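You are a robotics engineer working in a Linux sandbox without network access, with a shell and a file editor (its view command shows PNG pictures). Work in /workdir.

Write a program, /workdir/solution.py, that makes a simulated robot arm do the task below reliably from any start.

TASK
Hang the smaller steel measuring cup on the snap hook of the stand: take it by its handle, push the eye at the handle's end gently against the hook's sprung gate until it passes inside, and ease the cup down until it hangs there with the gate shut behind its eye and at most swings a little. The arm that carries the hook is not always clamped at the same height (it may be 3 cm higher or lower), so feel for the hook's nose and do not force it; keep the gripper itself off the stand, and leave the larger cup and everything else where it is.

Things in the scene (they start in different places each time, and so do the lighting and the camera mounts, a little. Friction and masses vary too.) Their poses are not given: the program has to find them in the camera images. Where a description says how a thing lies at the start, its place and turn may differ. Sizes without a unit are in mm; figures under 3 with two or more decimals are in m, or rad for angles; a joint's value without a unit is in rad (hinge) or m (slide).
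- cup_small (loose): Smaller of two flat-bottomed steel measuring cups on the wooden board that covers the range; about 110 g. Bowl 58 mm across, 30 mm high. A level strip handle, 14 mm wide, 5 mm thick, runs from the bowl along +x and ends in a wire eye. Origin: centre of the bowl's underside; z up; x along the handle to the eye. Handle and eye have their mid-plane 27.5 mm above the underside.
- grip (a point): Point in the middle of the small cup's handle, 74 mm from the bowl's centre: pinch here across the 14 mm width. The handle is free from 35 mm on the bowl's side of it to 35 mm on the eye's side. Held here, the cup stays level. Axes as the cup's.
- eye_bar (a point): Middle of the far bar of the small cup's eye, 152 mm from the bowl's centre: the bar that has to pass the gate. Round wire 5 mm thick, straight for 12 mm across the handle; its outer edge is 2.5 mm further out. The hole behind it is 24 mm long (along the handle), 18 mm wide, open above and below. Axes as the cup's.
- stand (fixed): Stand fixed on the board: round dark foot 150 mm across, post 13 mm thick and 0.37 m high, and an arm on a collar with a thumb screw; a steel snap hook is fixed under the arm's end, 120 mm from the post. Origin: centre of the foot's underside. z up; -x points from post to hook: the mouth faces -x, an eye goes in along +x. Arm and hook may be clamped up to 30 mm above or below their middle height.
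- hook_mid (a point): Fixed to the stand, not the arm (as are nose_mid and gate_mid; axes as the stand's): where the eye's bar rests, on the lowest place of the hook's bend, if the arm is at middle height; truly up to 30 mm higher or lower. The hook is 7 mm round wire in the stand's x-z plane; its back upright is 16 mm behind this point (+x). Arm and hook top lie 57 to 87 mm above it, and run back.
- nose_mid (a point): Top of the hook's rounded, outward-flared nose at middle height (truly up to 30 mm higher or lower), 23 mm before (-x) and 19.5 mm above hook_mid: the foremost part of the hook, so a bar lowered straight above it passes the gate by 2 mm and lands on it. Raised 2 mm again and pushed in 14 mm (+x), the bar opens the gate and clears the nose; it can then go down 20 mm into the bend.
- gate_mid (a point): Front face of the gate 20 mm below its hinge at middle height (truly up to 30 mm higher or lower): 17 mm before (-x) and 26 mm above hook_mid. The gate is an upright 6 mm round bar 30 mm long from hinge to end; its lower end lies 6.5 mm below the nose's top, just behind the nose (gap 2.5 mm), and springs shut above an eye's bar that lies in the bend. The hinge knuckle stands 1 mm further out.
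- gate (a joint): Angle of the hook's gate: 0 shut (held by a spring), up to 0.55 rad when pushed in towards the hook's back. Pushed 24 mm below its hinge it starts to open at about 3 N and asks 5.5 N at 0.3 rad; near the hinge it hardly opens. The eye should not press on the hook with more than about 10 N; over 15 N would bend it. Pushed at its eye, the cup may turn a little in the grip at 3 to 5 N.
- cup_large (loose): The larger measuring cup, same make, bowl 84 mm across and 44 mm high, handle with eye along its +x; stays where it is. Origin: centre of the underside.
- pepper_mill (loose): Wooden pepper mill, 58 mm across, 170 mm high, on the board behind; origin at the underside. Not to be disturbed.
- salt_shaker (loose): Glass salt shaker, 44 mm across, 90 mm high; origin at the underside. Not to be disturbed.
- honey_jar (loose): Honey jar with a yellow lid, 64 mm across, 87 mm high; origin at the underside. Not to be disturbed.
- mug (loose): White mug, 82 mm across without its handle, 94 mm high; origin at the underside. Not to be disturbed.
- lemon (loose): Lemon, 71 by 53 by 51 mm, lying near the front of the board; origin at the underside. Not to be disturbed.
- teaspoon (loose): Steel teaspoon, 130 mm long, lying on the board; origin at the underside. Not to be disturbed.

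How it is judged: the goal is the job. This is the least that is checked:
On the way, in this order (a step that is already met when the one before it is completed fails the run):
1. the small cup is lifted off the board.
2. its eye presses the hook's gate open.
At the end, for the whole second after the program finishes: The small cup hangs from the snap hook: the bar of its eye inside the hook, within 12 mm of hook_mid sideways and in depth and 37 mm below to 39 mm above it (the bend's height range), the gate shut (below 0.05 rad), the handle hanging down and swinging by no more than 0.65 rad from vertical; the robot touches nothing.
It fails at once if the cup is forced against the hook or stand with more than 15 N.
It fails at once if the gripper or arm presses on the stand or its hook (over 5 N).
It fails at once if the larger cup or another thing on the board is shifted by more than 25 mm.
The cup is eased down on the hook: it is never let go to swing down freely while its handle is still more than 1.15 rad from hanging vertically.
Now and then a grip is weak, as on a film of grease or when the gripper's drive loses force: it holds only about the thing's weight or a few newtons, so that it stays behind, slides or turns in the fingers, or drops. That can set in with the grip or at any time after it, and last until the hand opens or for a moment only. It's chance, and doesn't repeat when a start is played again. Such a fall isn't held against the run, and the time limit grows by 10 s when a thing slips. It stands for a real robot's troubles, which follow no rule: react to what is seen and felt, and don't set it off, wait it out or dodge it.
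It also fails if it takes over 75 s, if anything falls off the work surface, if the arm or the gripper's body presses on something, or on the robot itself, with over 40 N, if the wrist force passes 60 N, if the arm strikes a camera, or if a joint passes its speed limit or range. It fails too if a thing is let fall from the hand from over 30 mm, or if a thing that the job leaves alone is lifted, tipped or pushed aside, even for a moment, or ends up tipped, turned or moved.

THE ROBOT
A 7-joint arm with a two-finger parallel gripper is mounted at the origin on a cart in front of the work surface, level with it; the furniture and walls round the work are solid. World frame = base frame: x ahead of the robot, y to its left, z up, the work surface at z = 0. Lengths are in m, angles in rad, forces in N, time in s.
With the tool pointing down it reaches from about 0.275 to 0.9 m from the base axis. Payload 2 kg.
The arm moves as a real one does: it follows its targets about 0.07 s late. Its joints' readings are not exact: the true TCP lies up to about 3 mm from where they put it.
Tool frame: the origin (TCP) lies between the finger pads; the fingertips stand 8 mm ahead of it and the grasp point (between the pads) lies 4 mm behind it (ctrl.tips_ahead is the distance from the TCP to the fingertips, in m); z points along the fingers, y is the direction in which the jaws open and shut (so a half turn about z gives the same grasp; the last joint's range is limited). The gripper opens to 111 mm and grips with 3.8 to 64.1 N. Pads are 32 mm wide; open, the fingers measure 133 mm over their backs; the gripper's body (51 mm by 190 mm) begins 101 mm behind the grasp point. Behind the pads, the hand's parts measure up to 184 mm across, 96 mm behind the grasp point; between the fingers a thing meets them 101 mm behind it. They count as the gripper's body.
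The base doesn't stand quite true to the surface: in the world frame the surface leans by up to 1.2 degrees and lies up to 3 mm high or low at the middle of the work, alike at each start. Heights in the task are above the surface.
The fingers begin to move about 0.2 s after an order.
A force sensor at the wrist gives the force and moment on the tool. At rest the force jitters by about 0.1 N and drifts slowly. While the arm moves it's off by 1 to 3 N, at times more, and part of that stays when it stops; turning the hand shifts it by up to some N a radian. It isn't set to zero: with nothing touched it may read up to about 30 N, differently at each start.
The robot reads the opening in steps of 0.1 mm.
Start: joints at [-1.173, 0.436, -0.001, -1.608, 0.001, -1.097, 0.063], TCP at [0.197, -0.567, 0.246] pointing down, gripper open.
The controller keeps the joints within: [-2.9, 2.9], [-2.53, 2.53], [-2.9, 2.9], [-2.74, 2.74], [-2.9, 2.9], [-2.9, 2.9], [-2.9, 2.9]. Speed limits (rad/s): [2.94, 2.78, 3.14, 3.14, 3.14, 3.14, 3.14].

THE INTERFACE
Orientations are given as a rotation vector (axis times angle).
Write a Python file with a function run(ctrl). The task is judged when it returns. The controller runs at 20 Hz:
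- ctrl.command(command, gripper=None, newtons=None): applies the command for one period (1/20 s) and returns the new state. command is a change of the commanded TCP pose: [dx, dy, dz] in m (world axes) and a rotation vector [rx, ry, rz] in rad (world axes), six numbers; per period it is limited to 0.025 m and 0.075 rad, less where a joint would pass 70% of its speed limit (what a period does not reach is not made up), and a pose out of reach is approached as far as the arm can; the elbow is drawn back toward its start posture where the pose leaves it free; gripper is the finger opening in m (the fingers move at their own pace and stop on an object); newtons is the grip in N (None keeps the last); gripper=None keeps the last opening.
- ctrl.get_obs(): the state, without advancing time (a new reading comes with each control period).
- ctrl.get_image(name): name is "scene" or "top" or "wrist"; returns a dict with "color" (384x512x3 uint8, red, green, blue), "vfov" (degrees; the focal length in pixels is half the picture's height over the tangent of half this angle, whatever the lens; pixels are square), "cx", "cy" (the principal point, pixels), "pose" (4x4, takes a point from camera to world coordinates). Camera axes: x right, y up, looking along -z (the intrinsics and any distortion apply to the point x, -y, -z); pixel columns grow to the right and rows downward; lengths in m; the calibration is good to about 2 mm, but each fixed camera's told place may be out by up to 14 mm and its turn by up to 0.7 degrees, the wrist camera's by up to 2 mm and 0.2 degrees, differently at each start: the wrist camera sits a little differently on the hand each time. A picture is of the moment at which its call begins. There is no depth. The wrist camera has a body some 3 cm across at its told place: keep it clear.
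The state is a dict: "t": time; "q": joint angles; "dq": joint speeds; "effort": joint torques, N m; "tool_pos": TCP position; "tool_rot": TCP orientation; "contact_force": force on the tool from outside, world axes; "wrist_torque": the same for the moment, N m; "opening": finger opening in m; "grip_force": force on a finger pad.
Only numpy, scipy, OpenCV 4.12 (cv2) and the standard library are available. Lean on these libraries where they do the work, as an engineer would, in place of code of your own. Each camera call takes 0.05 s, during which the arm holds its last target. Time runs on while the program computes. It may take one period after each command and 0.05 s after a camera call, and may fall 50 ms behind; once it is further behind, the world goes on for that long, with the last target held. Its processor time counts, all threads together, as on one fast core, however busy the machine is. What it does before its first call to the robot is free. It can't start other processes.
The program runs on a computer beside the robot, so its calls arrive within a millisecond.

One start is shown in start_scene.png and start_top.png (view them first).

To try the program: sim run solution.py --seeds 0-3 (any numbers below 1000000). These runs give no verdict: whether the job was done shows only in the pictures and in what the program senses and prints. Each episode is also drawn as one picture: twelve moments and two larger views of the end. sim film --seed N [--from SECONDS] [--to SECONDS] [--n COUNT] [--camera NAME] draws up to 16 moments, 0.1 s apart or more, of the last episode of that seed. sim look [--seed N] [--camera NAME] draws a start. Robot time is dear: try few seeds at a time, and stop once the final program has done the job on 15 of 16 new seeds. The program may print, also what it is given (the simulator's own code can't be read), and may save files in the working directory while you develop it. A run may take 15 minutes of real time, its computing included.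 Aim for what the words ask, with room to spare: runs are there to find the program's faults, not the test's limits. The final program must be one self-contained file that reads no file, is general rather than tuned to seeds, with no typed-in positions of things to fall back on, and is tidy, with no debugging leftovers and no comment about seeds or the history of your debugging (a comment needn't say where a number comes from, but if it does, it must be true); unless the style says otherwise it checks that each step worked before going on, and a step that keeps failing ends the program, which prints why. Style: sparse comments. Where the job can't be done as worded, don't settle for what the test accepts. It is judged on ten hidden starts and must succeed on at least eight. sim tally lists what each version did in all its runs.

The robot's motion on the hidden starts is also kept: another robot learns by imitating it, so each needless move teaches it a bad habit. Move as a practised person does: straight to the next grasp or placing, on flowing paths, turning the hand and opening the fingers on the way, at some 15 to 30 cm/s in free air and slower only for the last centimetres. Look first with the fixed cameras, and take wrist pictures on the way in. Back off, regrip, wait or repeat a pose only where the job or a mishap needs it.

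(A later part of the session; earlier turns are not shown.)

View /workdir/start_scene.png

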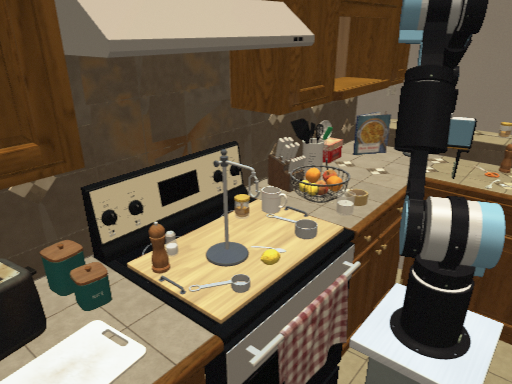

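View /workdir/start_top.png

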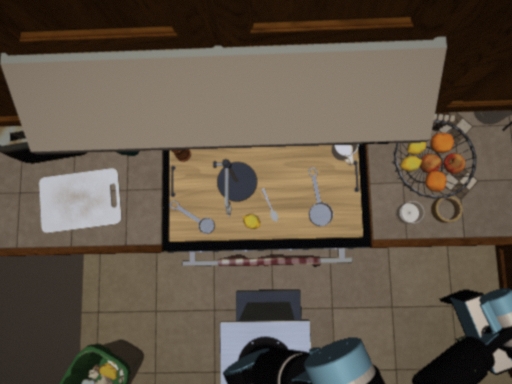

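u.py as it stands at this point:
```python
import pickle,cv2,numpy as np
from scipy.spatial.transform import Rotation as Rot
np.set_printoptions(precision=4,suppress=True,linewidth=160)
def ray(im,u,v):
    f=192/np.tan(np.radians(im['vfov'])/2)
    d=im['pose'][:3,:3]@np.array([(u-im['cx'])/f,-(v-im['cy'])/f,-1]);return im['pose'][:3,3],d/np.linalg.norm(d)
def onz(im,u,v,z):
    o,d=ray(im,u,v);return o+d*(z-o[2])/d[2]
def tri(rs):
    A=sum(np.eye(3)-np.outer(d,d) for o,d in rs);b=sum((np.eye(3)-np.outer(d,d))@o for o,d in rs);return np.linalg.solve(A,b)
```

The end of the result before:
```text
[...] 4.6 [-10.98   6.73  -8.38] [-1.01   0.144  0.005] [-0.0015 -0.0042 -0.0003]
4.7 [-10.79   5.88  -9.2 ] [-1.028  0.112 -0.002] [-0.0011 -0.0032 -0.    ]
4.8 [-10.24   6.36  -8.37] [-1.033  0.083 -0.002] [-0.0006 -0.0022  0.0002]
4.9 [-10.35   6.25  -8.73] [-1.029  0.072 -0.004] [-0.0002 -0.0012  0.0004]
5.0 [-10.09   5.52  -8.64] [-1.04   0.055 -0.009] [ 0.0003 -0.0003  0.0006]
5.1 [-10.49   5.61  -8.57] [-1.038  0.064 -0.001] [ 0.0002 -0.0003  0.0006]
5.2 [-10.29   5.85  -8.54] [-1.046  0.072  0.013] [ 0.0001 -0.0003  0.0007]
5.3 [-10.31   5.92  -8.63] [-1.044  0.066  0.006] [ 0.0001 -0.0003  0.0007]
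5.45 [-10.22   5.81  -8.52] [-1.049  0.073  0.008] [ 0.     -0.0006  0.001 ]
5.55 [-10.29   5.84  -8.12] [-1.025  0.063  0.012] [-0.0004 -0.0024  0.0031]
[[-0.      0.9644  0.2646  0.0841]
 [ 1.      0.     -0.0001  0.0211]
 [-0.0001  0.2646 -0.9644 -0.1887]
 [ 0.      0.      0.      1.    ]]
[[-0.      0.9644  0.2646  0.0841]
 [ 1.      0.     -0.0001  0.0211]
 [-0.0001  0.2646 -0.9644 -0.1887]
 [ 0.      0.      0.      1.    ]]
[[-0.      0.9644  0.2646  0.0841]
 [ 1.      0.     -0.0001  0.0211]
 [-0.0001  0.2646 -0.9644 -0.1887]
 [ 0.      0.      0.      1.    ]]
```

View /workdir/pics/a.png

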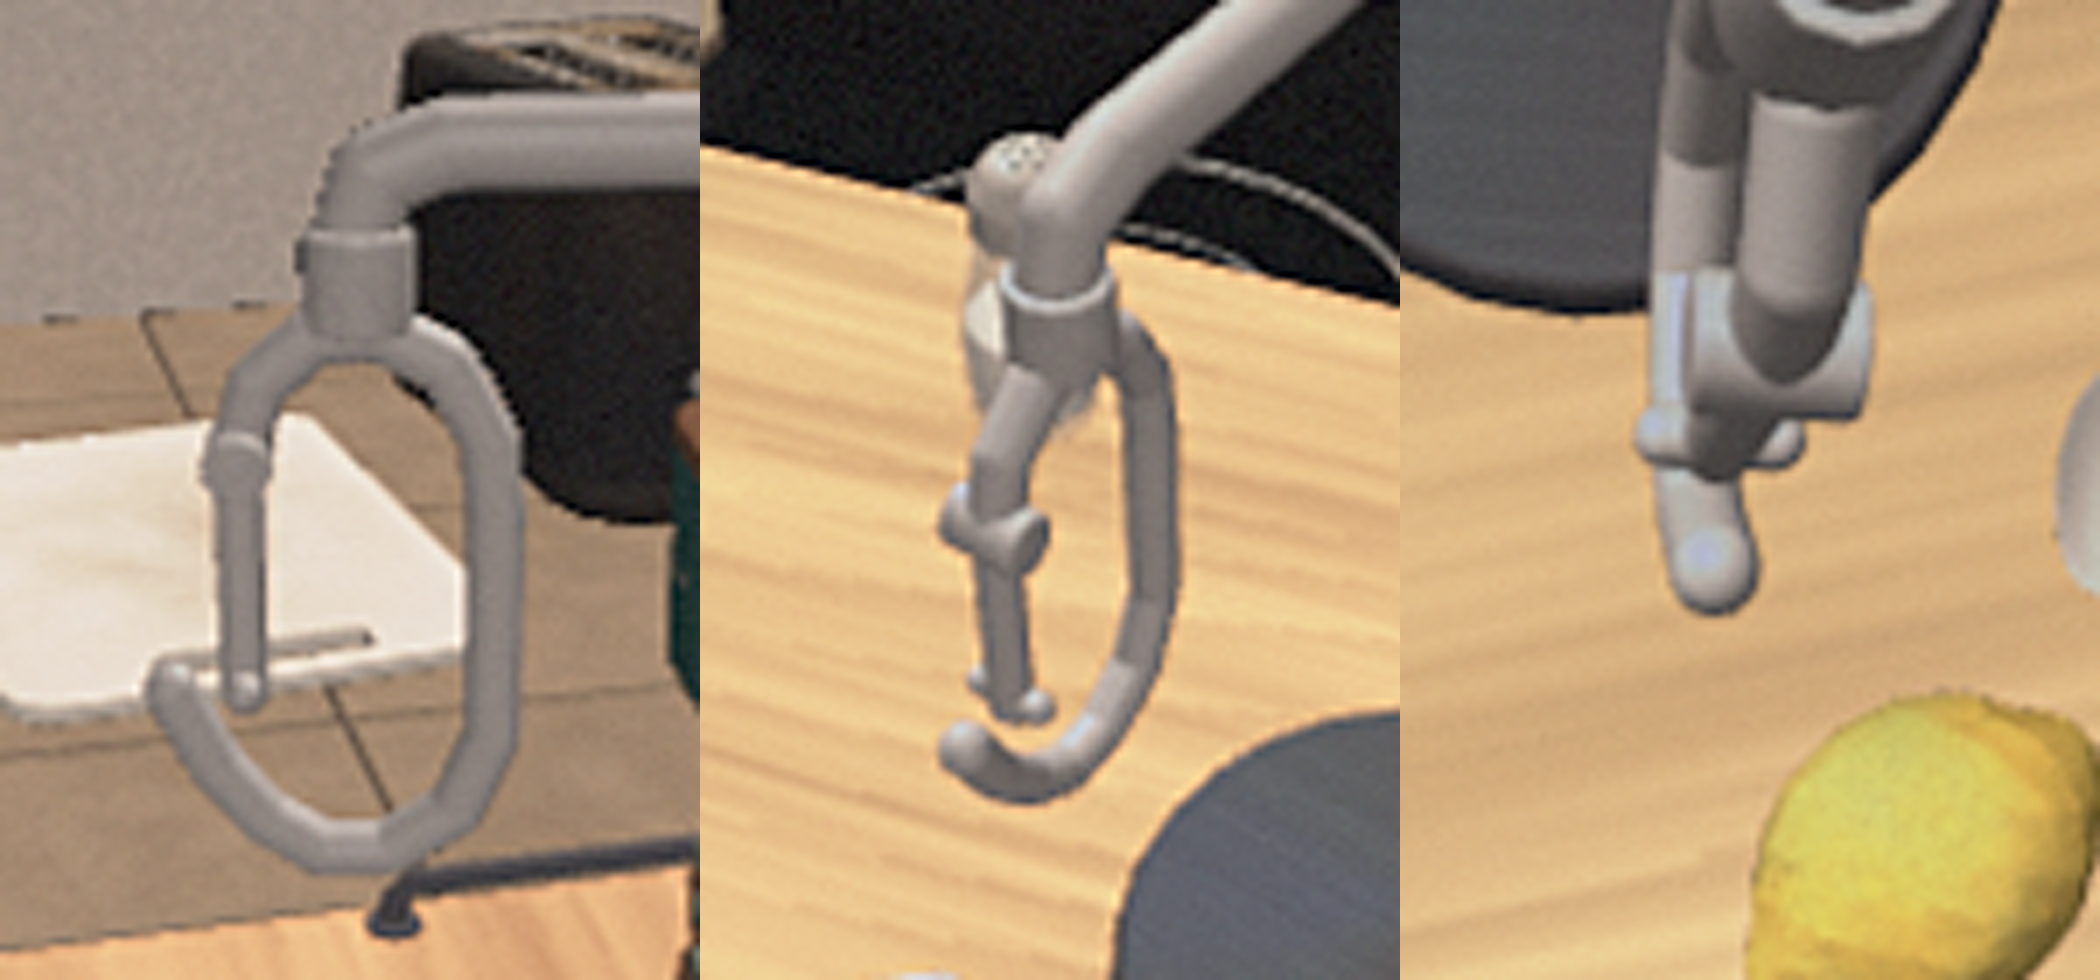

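```bash
cd /workdir; cat > arm.py <<'E'
from u import *
OFF=np.array([[0,.09,.3076],[0,0,.5282],[0,-.078,0],[0,0,.4222],[0,-.05,0],[0,0,.3472],[0,0,0]])
AX=np.array([[0,0,1],[0,1,0],[0,0,1],[0,-1,0],[0,0,1],[0,-1,0],[0,0,1.]])
Q0=np.array([-1.173,0.436,-0.001,-1.608,0.001,-1.097,0.063]);LIM=np.array([2.9,2.53,2.9,2.74,2.9,2.9,2.9])
def fk(q):
    R=np.eye(3);p=np.zeros(3);A=[];O=[]
    for i in range(7):
        A.append(R@AX[i]);O.append(p);R=R@cv2.Rodrigues(AX[i]*q[i])[0];p=p+R@OFF[i]
    A=np.array(A);O=np.array(O)
    return p,R@np.diag([-1,-1,1.]),np.vstack([np.cross(A,p-O).T,A.T]),O
def ori(yaw,pitch=0): return (Rot.from_euler('z',yaw)*Rot.from_euler('y',-pitch)*Rot.from_euler('x',np.pi)).as_matrix()
if __name__=='__main__':
    log,ims=pickle.load(open('d/ex1.pkl','rb'))
    Q=np.array([l[0]['q'] for l in log]);print(fk(Q[100])[0]-log[100][0]['tool_pos'])
    X=[];Y=[]
    for i in range(0,len(Q)-2):
        q=Q[i+1];n=np.linalg.svd(fk(q)[2])[2][-1];n*=np.sign(n[2]);X.append(n*(Q0-q));Y.append(n@(Q[i+2]-Q[i])/2)
        if i%10==0: print(i,q.round(2),round(Y[-1],4),round(X[-1].sum(),3),n.round(2))
    X=np.array(X);Y=np.array(Y);w=np.linalg.lstsq(X,Y,rcond=None)[0];print(w,Y.std(),(X@w-Y).std())
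E
python3 arm.py
```

```text
[ 0.     -0.      0.0001]
0 [-1.17  0.44 -0.   -1.61  0.   -1.1   0.06] -0.0004 0.001 [-0.5  -0.14  0.71 -0.16 -0.34  0.02  0.3 ]
10 [-1.15  0.32  0.04 -1.75  0.05 -0.99 -0.12] -0.0014 0.001 [-0.55 -0.13  0.71 -0.16 -0.27  0.03  0.26]
20 [-1.12  0.14  0.12 -1.95  0.22 -0.85 -0.54] -0.0038 -0.032 [-0.64 -0.12  0.72 -0.14 -0.13  0.03  0.14]
30 [-1.05  0.02  0.14 -2.06  0.45 -0.8  -1.01] -0.006 -0.095 [-0.68 -0.12  0.71 -0.12 -0.01  0.01  0.02]
40 [-0.97  0.    0.11 -2.08  0.54 -0.79 -1.2 ] -0.007 -0.054 [-0.69 -0.12  0.7  -0.12  0.01  0.    0.  ]
50 [-0.94  0.01  0.06 -2.07  0.55 -0.8  -1.22] -0.0057 0.03 [-0.69 -0.12  0.7  -0.12 -0.    0.01  0.01]
60 [-0.95  0.07  0.03 -2.02  0.7  -0.95 -1.51] -0.0032 0.145 [-0.67 -0.12  0.71 -0.13 -0.05  0.04  0.05]
70 [-1.    0.19  0.06 -1.95  0.81 -1.21 -1.87] -0.0012 0.283 [-0.63 -0.12  0.73 -0.13 -0.1   0.11  0.11]
80 [-1.01  0.33  0.17 -1.84  0.84 -1.43 -2.11] -0.0002 0.423 [-0.58 -0.1   0.75 -0.14 -0.13  0.18  0.15]
90 [-0.98  0.44  0.28 -1.75  0.82 -1.57 -2.23] -0.0001 0.535 [-0.55 -0.07  0.75 -0.14 -0.16  0.21  0.19]
100 [-0.97  0.47  0.31 -1.72  0.81 -1.6  -2.26] -0.0 0.567 [-0.54 -0.06  0.75 -0.14 -0.17  0.22  0.2 ]
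110 [-0.97  0.48  0.31 -1.73  0.82 -1.59 -2.28] -0.0002 0.578 [-0.54 -0.06  0.75 -0.14 -0.17  0.23  0.2 ]
120 [-0.96  0.58  0.34 -1.81  0.89 -1.54 -2.38] 0.0004 0.652 [-0.52 -0.04  0.74 -0.14 -0.19  0.28  0.22]
130 [-0.96  0.71  0.38 -1.86  0.95 -1.49 -2.49] 0.0007 0.727 [-0.5  -0.01  0.72 -0.14 -0.21  0.34  0.23]
140 [-0.96  0.73  0.39 -1.87  0.96 -1.48 -2.51] 0.0008 0.736 [-0.5  -0.    0.71 -0.14 -0.21  0.35  0.23]
150 [-0.97  0.69  0.37 -1.92  0.99 -1.44 -2.53] -0.0 0.672 [-0.51 -0.01  0.72 -0.14 -0.2   0.35  0.22]
160 [-0.98  0.54  0.3  -2.1   1.13 -1.31 -2.57] -0.0014 0.43 [-0.55 -0.04  0.73 -0.13 -0.13  0.33  0.15]
170 [-0.96  0.41  0.23 -2.23  1.26 -1.22 -2.59] -0.004 0.228 [-0.58 -0.07  0.74 -0.13 -0.07  0.28  0.09]
180 [-0.94  0.41  0.2  -2.24  1.27 -1.22 -2.59] -0.004 0.25 [-0.58 -0.08  0.74 -0.13 -0.07  0.28  0.08]
190 [-0.89  0.33  0.15 -2.31  1.36 -1.16 -2.58] -0.0041 0.158 [-0.6  -0.09  0.74 -0.13 -0.04  0.24  0.05]
200 [-0.76  0.14  0.09 -2.44  1.55 -0.96 -2.47] -0.0078 0.019 [-0.66 -0.11  0.73 -0.12  0.01  0.11 -0.01]
210 [-0.61 -0.01  0.07 -2.5   1.67 -0.76 -2.35] -0.0082 0.156 [-0.69 -0.12  0.7  -0.12  0.01 -0.   -0.  ]
220 [-0.56  0.01  0.02 -2.49  1.68 -0.75 -2.35] -0.0043 0.242 [-0.69 -0.12  0.7  -0.12  0.    0.01 -0.  ]
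230 [-0.42 -0.09  0.06 -2.54  1.93 -0.51 -2.33] -0.0048 0.6 [-0.71 -0.13  0.68 -0.11 -0.04 -0.06  0.07]
240 [-0.56 -0.25  0.53 -2.65  2.81 -0.23 -2.7 ] 0.0311 3.163 [-0.38 -0.14  0.38  0.01 -0.53  0.04  0.64]
250 [-0.86 -0.45  0.96 -2.62  2.71 -0.08 -2.27] 0.0427 3.398 [-0.05 -0.06  0.09  0.06 -0.66  0.06  0.73]
260 [-0.85 -0.45  0.98 -2.59  2.42 -0.03 -1.96] 0.0421 2.949 [-0.01 -0.03  0.1   0.05 -0.65  0.06  0.75]
270 [-0.12 -0.15  0.27 -2.39  2.52  0.31 -2.25] -0.0524 -1.237 [-0.63 -0.13  0.55 -0.13  0.36 -0.11 -0.35]
280 [ 0.26 -0.01 -0.14 -2.19  2.9   0.63 -2.66] 0.0582 0.98 [-0.71 -0.12  0.69 -0.12 -0.01  0.   -0.01]
290 [-0.32  0.06  0.53 -2.16  2.9   0.87 -2.59] 0.088 0.279 [-0.66 -0.09  0.74 -0.11  0.    0.    0.08]
300 [-0.61  0.09  0.86 -2.16  2.9   0.94 -2.55] -0.0055 -0.013 [-0.63 -0.04  0.76 -0.08 -0.01  0.01  0.13]
310 [-0.94  0.08  1.29 -2.19  2.89  0.95 -2.45] 0.1129 -0.271 [-0.59  0.03  0.78 -0.04 -0.05  0.04  0.21]
320 [-1.33  0.22  1.96 -2.26  2.77  1.05 -2.1 ] -0.0368 -2.169 [-0.45 -0.47  0.16 -0.04  0.44 -0.31 -0.51]
330 [-1.26  0.34  2.   -2.27  2.68  1.14 -1.95] -0.0114 -1.428 [-0.39 -0.52  0.03 -0.04  0.4  -0.39 -0.52]
340 [-1.09  0.32  1.79 -2.24  2.67  1.1  -1.86] -0.0044 0.98 [ 0.15  0.52  0.25  0.04 -0.42  0.39  0.57]
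350 [-0.6   0.39  1.31 -2.13  2.61  1.07 -1.57] -0.0166 0.262 [-0.32  0.3   0.66 -0.01 -0.3   0.27  0.45]
360 [-0.52  0.37  1.19 -2.12  2.64  1.04 -1.59] -0.0145 0.378 [-0.39  0.24  0.7  -0.02 -0.27  0.22  0.42]
370 [-0.4   0.41  1.05 -2.06  2.63  1.03 -1.52] -0.0105 0.504 [-0.42  0.2   0.71 -0.04 -0.28  0.21  0.4 ]
380 [-0.22  0.53  0.88 -1.93  2.6   1.04 -1.32] -0.0068 0.713 [-0.42  0.17  0.69 -0.05 -0.33  0.21  0.4 ]
390 [-0.14  0.6   0.79 -1.84  2.6   1.05 -1.2 ] -0.0021 0.841 [-0.41  0.15  0.68 -0.05 -0.37  0.22  0.39]
400 [-0.13  0.6   0.78 -1.84  2.61  1.05 -1.21] -0.0023 0.873 [-0.41  0.15  0.68 -0.05 -0.37  0.21  0.39]
410 [-0.22  0.49  0.84 -1.95  2.62  1.02 -1.46] -0.0047 0.802 [-0.44  0.15  0.7  -0.05 -0.32  0.2   0.39]
420 [-0.44  0.27  0.97 -2.14  2.72  0.95 -1.97] -0.0023 0.615 [-0.51  0.11  0.74 -0.05 -0.2   0.13  0.34]
430 [-0.6   0.13  1.04 -2.23  2.83  0.9  -2.3 ] -0.0005 0.141 [-0.59  0.02  0.77 -0.06 -0.07  0.05  0.23]
440 [-0.59  0.13  1.04 -2.24  2.83  0.88 -2.29] 0.0009 0.178 [-0.58  0.03  0.77 -0.06 -0.08  0.05  0.23]
450 [-0.54  0.08  0.98 -2.34  2.6   0.67 -2.07] -0.0213 -0.122 [-0.61 -0.04  0.77 -0.07 -0.02  0.05  0.16]
460 [-0.2   0.15  0.73 -2.43  1.91  0.58 -1.34] -0.0277 -0.13 [-0.6  -0.03  0.77 -0.1   0.    0.13  0.13]
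470 [ 0.02  0.2   0.52 -2.45  1.64  0.6  -1.06] -0.025 -0.065 [-0.6  -0.04  0.76 -0.12  0.03  0.17  0.06]
480 [ 0.18  0.23  0.35 -2.43  1.57  0.59 -0.97] -0.0224 0.132 [-0.61 -0.06  0.75 -0.12  0.02  0.18  0.03]
490 [ 0.42  0.38  0.23 -2.5   1.23  0.8  -0.48] -0.0261 -0.004 [-0.6  -0.07  0.73 -0.12  0.11  0.25 -0.12]
500 [ 0.64  0.61  0.07 -2.53  1.05  1.05 -0.1 ] -0.0285 0.023 [-0.56 -0.11  0.69 -0.11  0.13  0.32 -0.25]
510 [ 0.8   0.69 -0.11 -2.51  1.    1.03  0.03] -0.0255 0.242 [-0.55 -0.18  0.65 -0.1   0.13  0.34 -0.31]
520 [ 0.93  0.78 -0.25 -2.5   0.96  1.    0.16] -0.0229 0.394 [-0.52 -0.24  0.61 -0.08  0.16  0.35 -0.39]
530 [ 1.04  0.99 -0.34 -2.48  0.94  1.1   0.39] -0.0228 0.469 [-0.47 -0.3   0.55 -0.07  0.14  0.4  -0.44]
540 [ 1.13  1.18 -0.44 -2.45  0.96  1.13  0.57] -0.0217 0.554 [-0.44 -0.35  0.5  -0.06  0.13  0.45 -0.47]
550 [ 1.21  1.26 -0.53 -2.44  0.94  1.05  0.68] -0.022 0.691 [-0.39 -0.39  0.46 -0.04  0.17  0.43 -0.52]
560 [ 1.28  1.36 -0.6  -2.42  0.94  1.    0.77] -0.0157 0.784 [-0.36 -0.42  0.42 -0.03  0.2   0.43 -0.55]
570 [ 1.34  1.5  -0.64 -2.38  1.    0.98  0.87] -0.0153 0.803 [-0.35 -0.43  0.39 -0.03  0.19  0.48 -0.53]
580 [ 1.41  1.64 -0.69 -2.33  1.09  0.93  0.94] -0.0145 0.812 [-0.34 -0.45  0.36 -0.03  0.16  0.54 -0.49]
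590 [ 1.46  1.75 -0.74 -2.3   1.14  0.86  0.99] -0.0127 0.861 [-0.33 -0.46  0.34 -0.02  0.17  0.55 -0.48]
[0.0171 0.0076 0.0013 0.1833 0.0019 0.0373 0.0219] 0.025727039388840144 0.020824711658202672
```

```bash
cd /workdir; cat > cal.py <<'E'
from u import *
from scipy.optimize import least_squares
from scipy.ndimage import map_coordinates
log,ims=pickle.load(open('d/ex1.pkl','rb'))
def proj(im,X):
    f=192/np.tan(np.radians(im['vfov'])/2);c=(X-im['pose'][:3,3])@im['pose'][:3,:3]
    return np.stack([im['cx']+f*c[...,0]/-c[...,2],im['cy']-f*c[...,1]/-c[...,2]],-1)
I=[i for o,i in ims]
for i in I: i['lab']=cv2.GaussianBlur(cv2.cvtColor(i['color'],cv2.COLOR_RGB2LAB).astype('f4')*np.float32([.5,1.5,1.5]),(0,0),.6)
def t3(a,b,c): return tri([ray(I[2],215+a[0]/7-.43,100+a[1]/7-.43),ray(I[4],200+(b[0]-700)/7-.43,100+b[1]/7-.43),ray(I[6],220+(c[0]-1400)/7-.43,c[1]/7-.43)])
nose=t3((173,683),(966,748),(1713,568));print(nose,t3((236,458),(995,528),(1780,345)))
foot=tri([ray(I[4],305,620-384),ray(I[5],770-512,596-384),ray(I[0],73,92)]);print(foot)
print('ball',tri([ray(I[1],910-512,72),(foot,np.array([0,0,1.]))]))
def sil(chains,cam,ns):
    X=[];N=[];C=[];Rr=[];k=0
    for V,r in chains:
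        for a,b in zip(V[:-1],V[1:]):
            if len(ns)<=k: ns.append(max(1,int(np.linalg.norm(b-a)/.002)))
            n=ns[k];k+=1
            P=a+(b-a)*((np.arange(n)+.5)/n)[:,None];m=np.cross(b-a,P-cam);m/=np.linalg.norm(m,axis=1)[:,None]
            X+=[P+r*m,P-r*m];N+=[m,-m];C.append(P);Rr.append(np.full(n,r))
    return np.vstack(X),np.vstack(N),np.vstack(C),np.hstack(Rr)
def fit(model,x0,sig,views,name,ctr,half):
    x=np.r_[x0,np.zeros(2*len(views))];xx=x.copy();sg=np.r_[sig,np.full(2*len(views),1.)];ns=[];n0=len(x0)
    for w in (5,4,3,2,2,1.5):
        M=[]
        for j,v in enumerate(views):
            im=I[v];cam=im['pose'][:3,3];X,N,C,r=sil(model(x),cam,ns);d=X-cam;d/=np.linalg.norm(d,axis=1)[:,None]
            dist=np.sqrt(np.maximum(((C-cam)**2).sum(1)-(d@(C-cam).T)**2,0));p=proj(im,X);n=proj(im,X+N*1e-4)-p;n/=np.linalg.norm(n,axis=1)[:,None];p+=x[n0+2*j:n0+2*j+2]
            ok=(dist>r-2e-4).all(1)&(p[:,1]>3)&(p[:,1]<315)&(p[:,0]>3)&(p[:,0]<508)
            s=np.arange(-w,w+.01,.1);g=0
            for c in range(3):
                f=lambda e:map_coordinates(im['lab'][...,c],(p[:,None]+n[:,None]*(s+e)[:,None]).transpose(2,0,1)[::-1],order=3)
                g=g+(f(.5)-f(-.5))**2
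            ok&=g.max(1)>16;M.append((ok,n,p+n*s[g.argmax(1)][:,None],p))
        def res(x):
            m=model(x)
            return np.hstack([((proj(I[v],sil(m,I[v]['pose'][:3,3],ns)[0])+x[n0+2*j:n0+2*j+2]-M[j][2])*M[j][1]).sum(1)[M[j][0]] for j,v in enumerate(views)]+[(x-xx)/sg*.4])
        x=least_squares(res,x,loss='soft_l1',f_scale=.4,x_scale=sg,max_nfev=8).x
    O=[]
    for j,v in enumerate(views):
        c=proj(I[v],ctr);k=240/half;A=np.array([[k,0,240-k*c[0]],[0,k,240-k*c[1]]]);o=cv2.warpAffine(I[v]['color'][...,::-1].copy(),A,(480,480),flags=cv2.INTER_CUBIC)
        for p in M[j][3][M[j][0]]: cv2.circle(o,tuple(np.round(A@np.r_[p,1]).astype(int)),1,(0,0,255),-1)
        O.append(o)
    print(name,'shifts',x[n0:].round(1));return x[:n0],O
H=np.array([[-23,16],[-17,6],[-11,-1.5],[-4,-5.5],[4,-5.5],[12,-1],[16,8],[16,46],[12,56],[5,60],[-4,60],[-13,54],[-14,46],[0,70],[1,77],[10,82],[110,82.]])
def hook(x):
    R=Rot.from_euler('zyx',x[3:6]);V=x[6:40].reshape(-1,2);W=lambda V:x[:3]+R.apply(np.insert(np.array(V,float),1,0,1)*1e-3)
    return [(W(V[:13]),.0035),(W(V[13:]),x[40]*1e-3),(W([[-14,46],[-14,16]]),.003),(W([[120,-210],[120,68]]),.0065),(W([[0,63],[0,68]]),x[41]*1e-3)]
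x0=np.r_[nose+[.0225,-.005,-.016],-.21,0,0,H.ravel(),5,6.5];sg=np.r_[[.005]*3,.05,.02,.02,np.full(34,1.5),1,1];sg[6:8]=.02
x,O=fit(hook,x0,sg,[1,2,3,4,5,6,11],'hook',nose+[.02,0,.02],60);print(x[:6],x[6:40].reshape(-1,2).round(1).tolist(),x[40:])
b=tri([ray(I[9],739-512,940-768),ray(I[3],1717-1536,246),ray(I[2],1252-1024,260)]);print('bowl',b)
def cup(x):
    R=Rot.from_euler('zyx',x[3:6]);V=x[6:14].reshape(-1,2);W=lambda V,z=0:x[:3]+R.apply(np.insert(np.array(V,float),2,z,1)*1e-3);a=np.linspace(0,2*np.pi,40)
    return [(W(np.vstack([V,V[::-1]*[1,-1],V[:1]])),.0025)]+[(W([[30,y],[120,y]]),.0025) for y in(-4.5,0,4.5)]+[(W(np.c_[np.cos(a),np.sin(a)]*28.2,2),.0008)]
x0=np.r_[b-[0,0,.0025],-1.04,0,0,123,6,129,11.5,146,11.5,152,6];sg=np.r_[[.005]*3,.05,.02,.02,np.full(8,1.5)];sg[12]=.02
x,O2=fit(cup,x0,sg,[2,3,6,8,9],'cup',b+[.035,-.06,0],110);print(x)
O+=O2;cv2.imwrite('pics/a.png',np.vstack([np.hstack(O[i:i+4]) for i in (0,4,8)]))
E
time python3 cal.py
cat > arm2.py <<'E'
from arm import *
from scipy.optimize import least_squares
def drift(q,k):
    z=-k[1]*np.sign(q)*np.maximum(np.abs(q)-(LIM-k[2]),0);z[2]-=k[0]*q[2];return z
if __name__=='__main__':
    log,ims=pickle.load(open('d/ex1.pkl','rb'))
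    Q=np.array([l[0]['q'] for l in log]);idx=list(range(225))+list(range(460,590));N={i:np.linalg.svd(fk(Q[i+1])[2])[2][-1] for i in idx}
    s=least_squares(lambda k:[N[i]@((Q[i+2]-Q[i])/2-drift(Q[i+1],k)) for i in idx],[.07,1,.6],loss='soft_l1',f_scale=.003);print(s.x,s.fun.std())
E
python3 arm2.py
```

View /workdir/pics/a.png

```text
[0.5152 0.0354 0.2486] [0.5238 0.0337 0.2783]
[ 0.6527 -0.0039  0.0313]
ball [ 0.6509 -0.0026  0.3973]
hook shifts [-0.8 -0.7 -1.2 -0.3  0.1  0.4 -0.   0.5 -2.9  0.6 -5.4  6.7 -3.9  7.5]
[ 0.5391  0.0281  0.2329 -0.2368 -0.007  -0.0259] [[-23.0, 16.0], [-17.0, 4.6], [-11.8, -1.1], [-5.2, -5.8], [3.4, -5.6], [11.7, -0.2], [16.1, 10.1], [15.8, 46.1], [10.1, 56.8], [3.3, 60.5], [-5.0, 60.6], [-11.8, 54.6], [-14.1, 46.2], [-1.1, 70.3], [1.9, 78.8], [9.8, 82.1], [108.2, 82.9]] [5.0112 6.4019]
bowl [0.5156 0.2134 0.0468]
cup shifts [ 4.6 -0.5  5.4 -0.2 -0.3  0.4 -0.3  2.9  0.7  2.1]
[  0.5098   0.216    0.0455  -1.0405  -0.0069  -0.0072 122.5621   5.1078 128.5167  11.4581 145.5187  11.6089 152.0001   5.9963]
[0.0001 1.8179 0.3555] 0.008742256302389598

real	0m26.395s
user	0m44.649s
sys	0m0.348s
```

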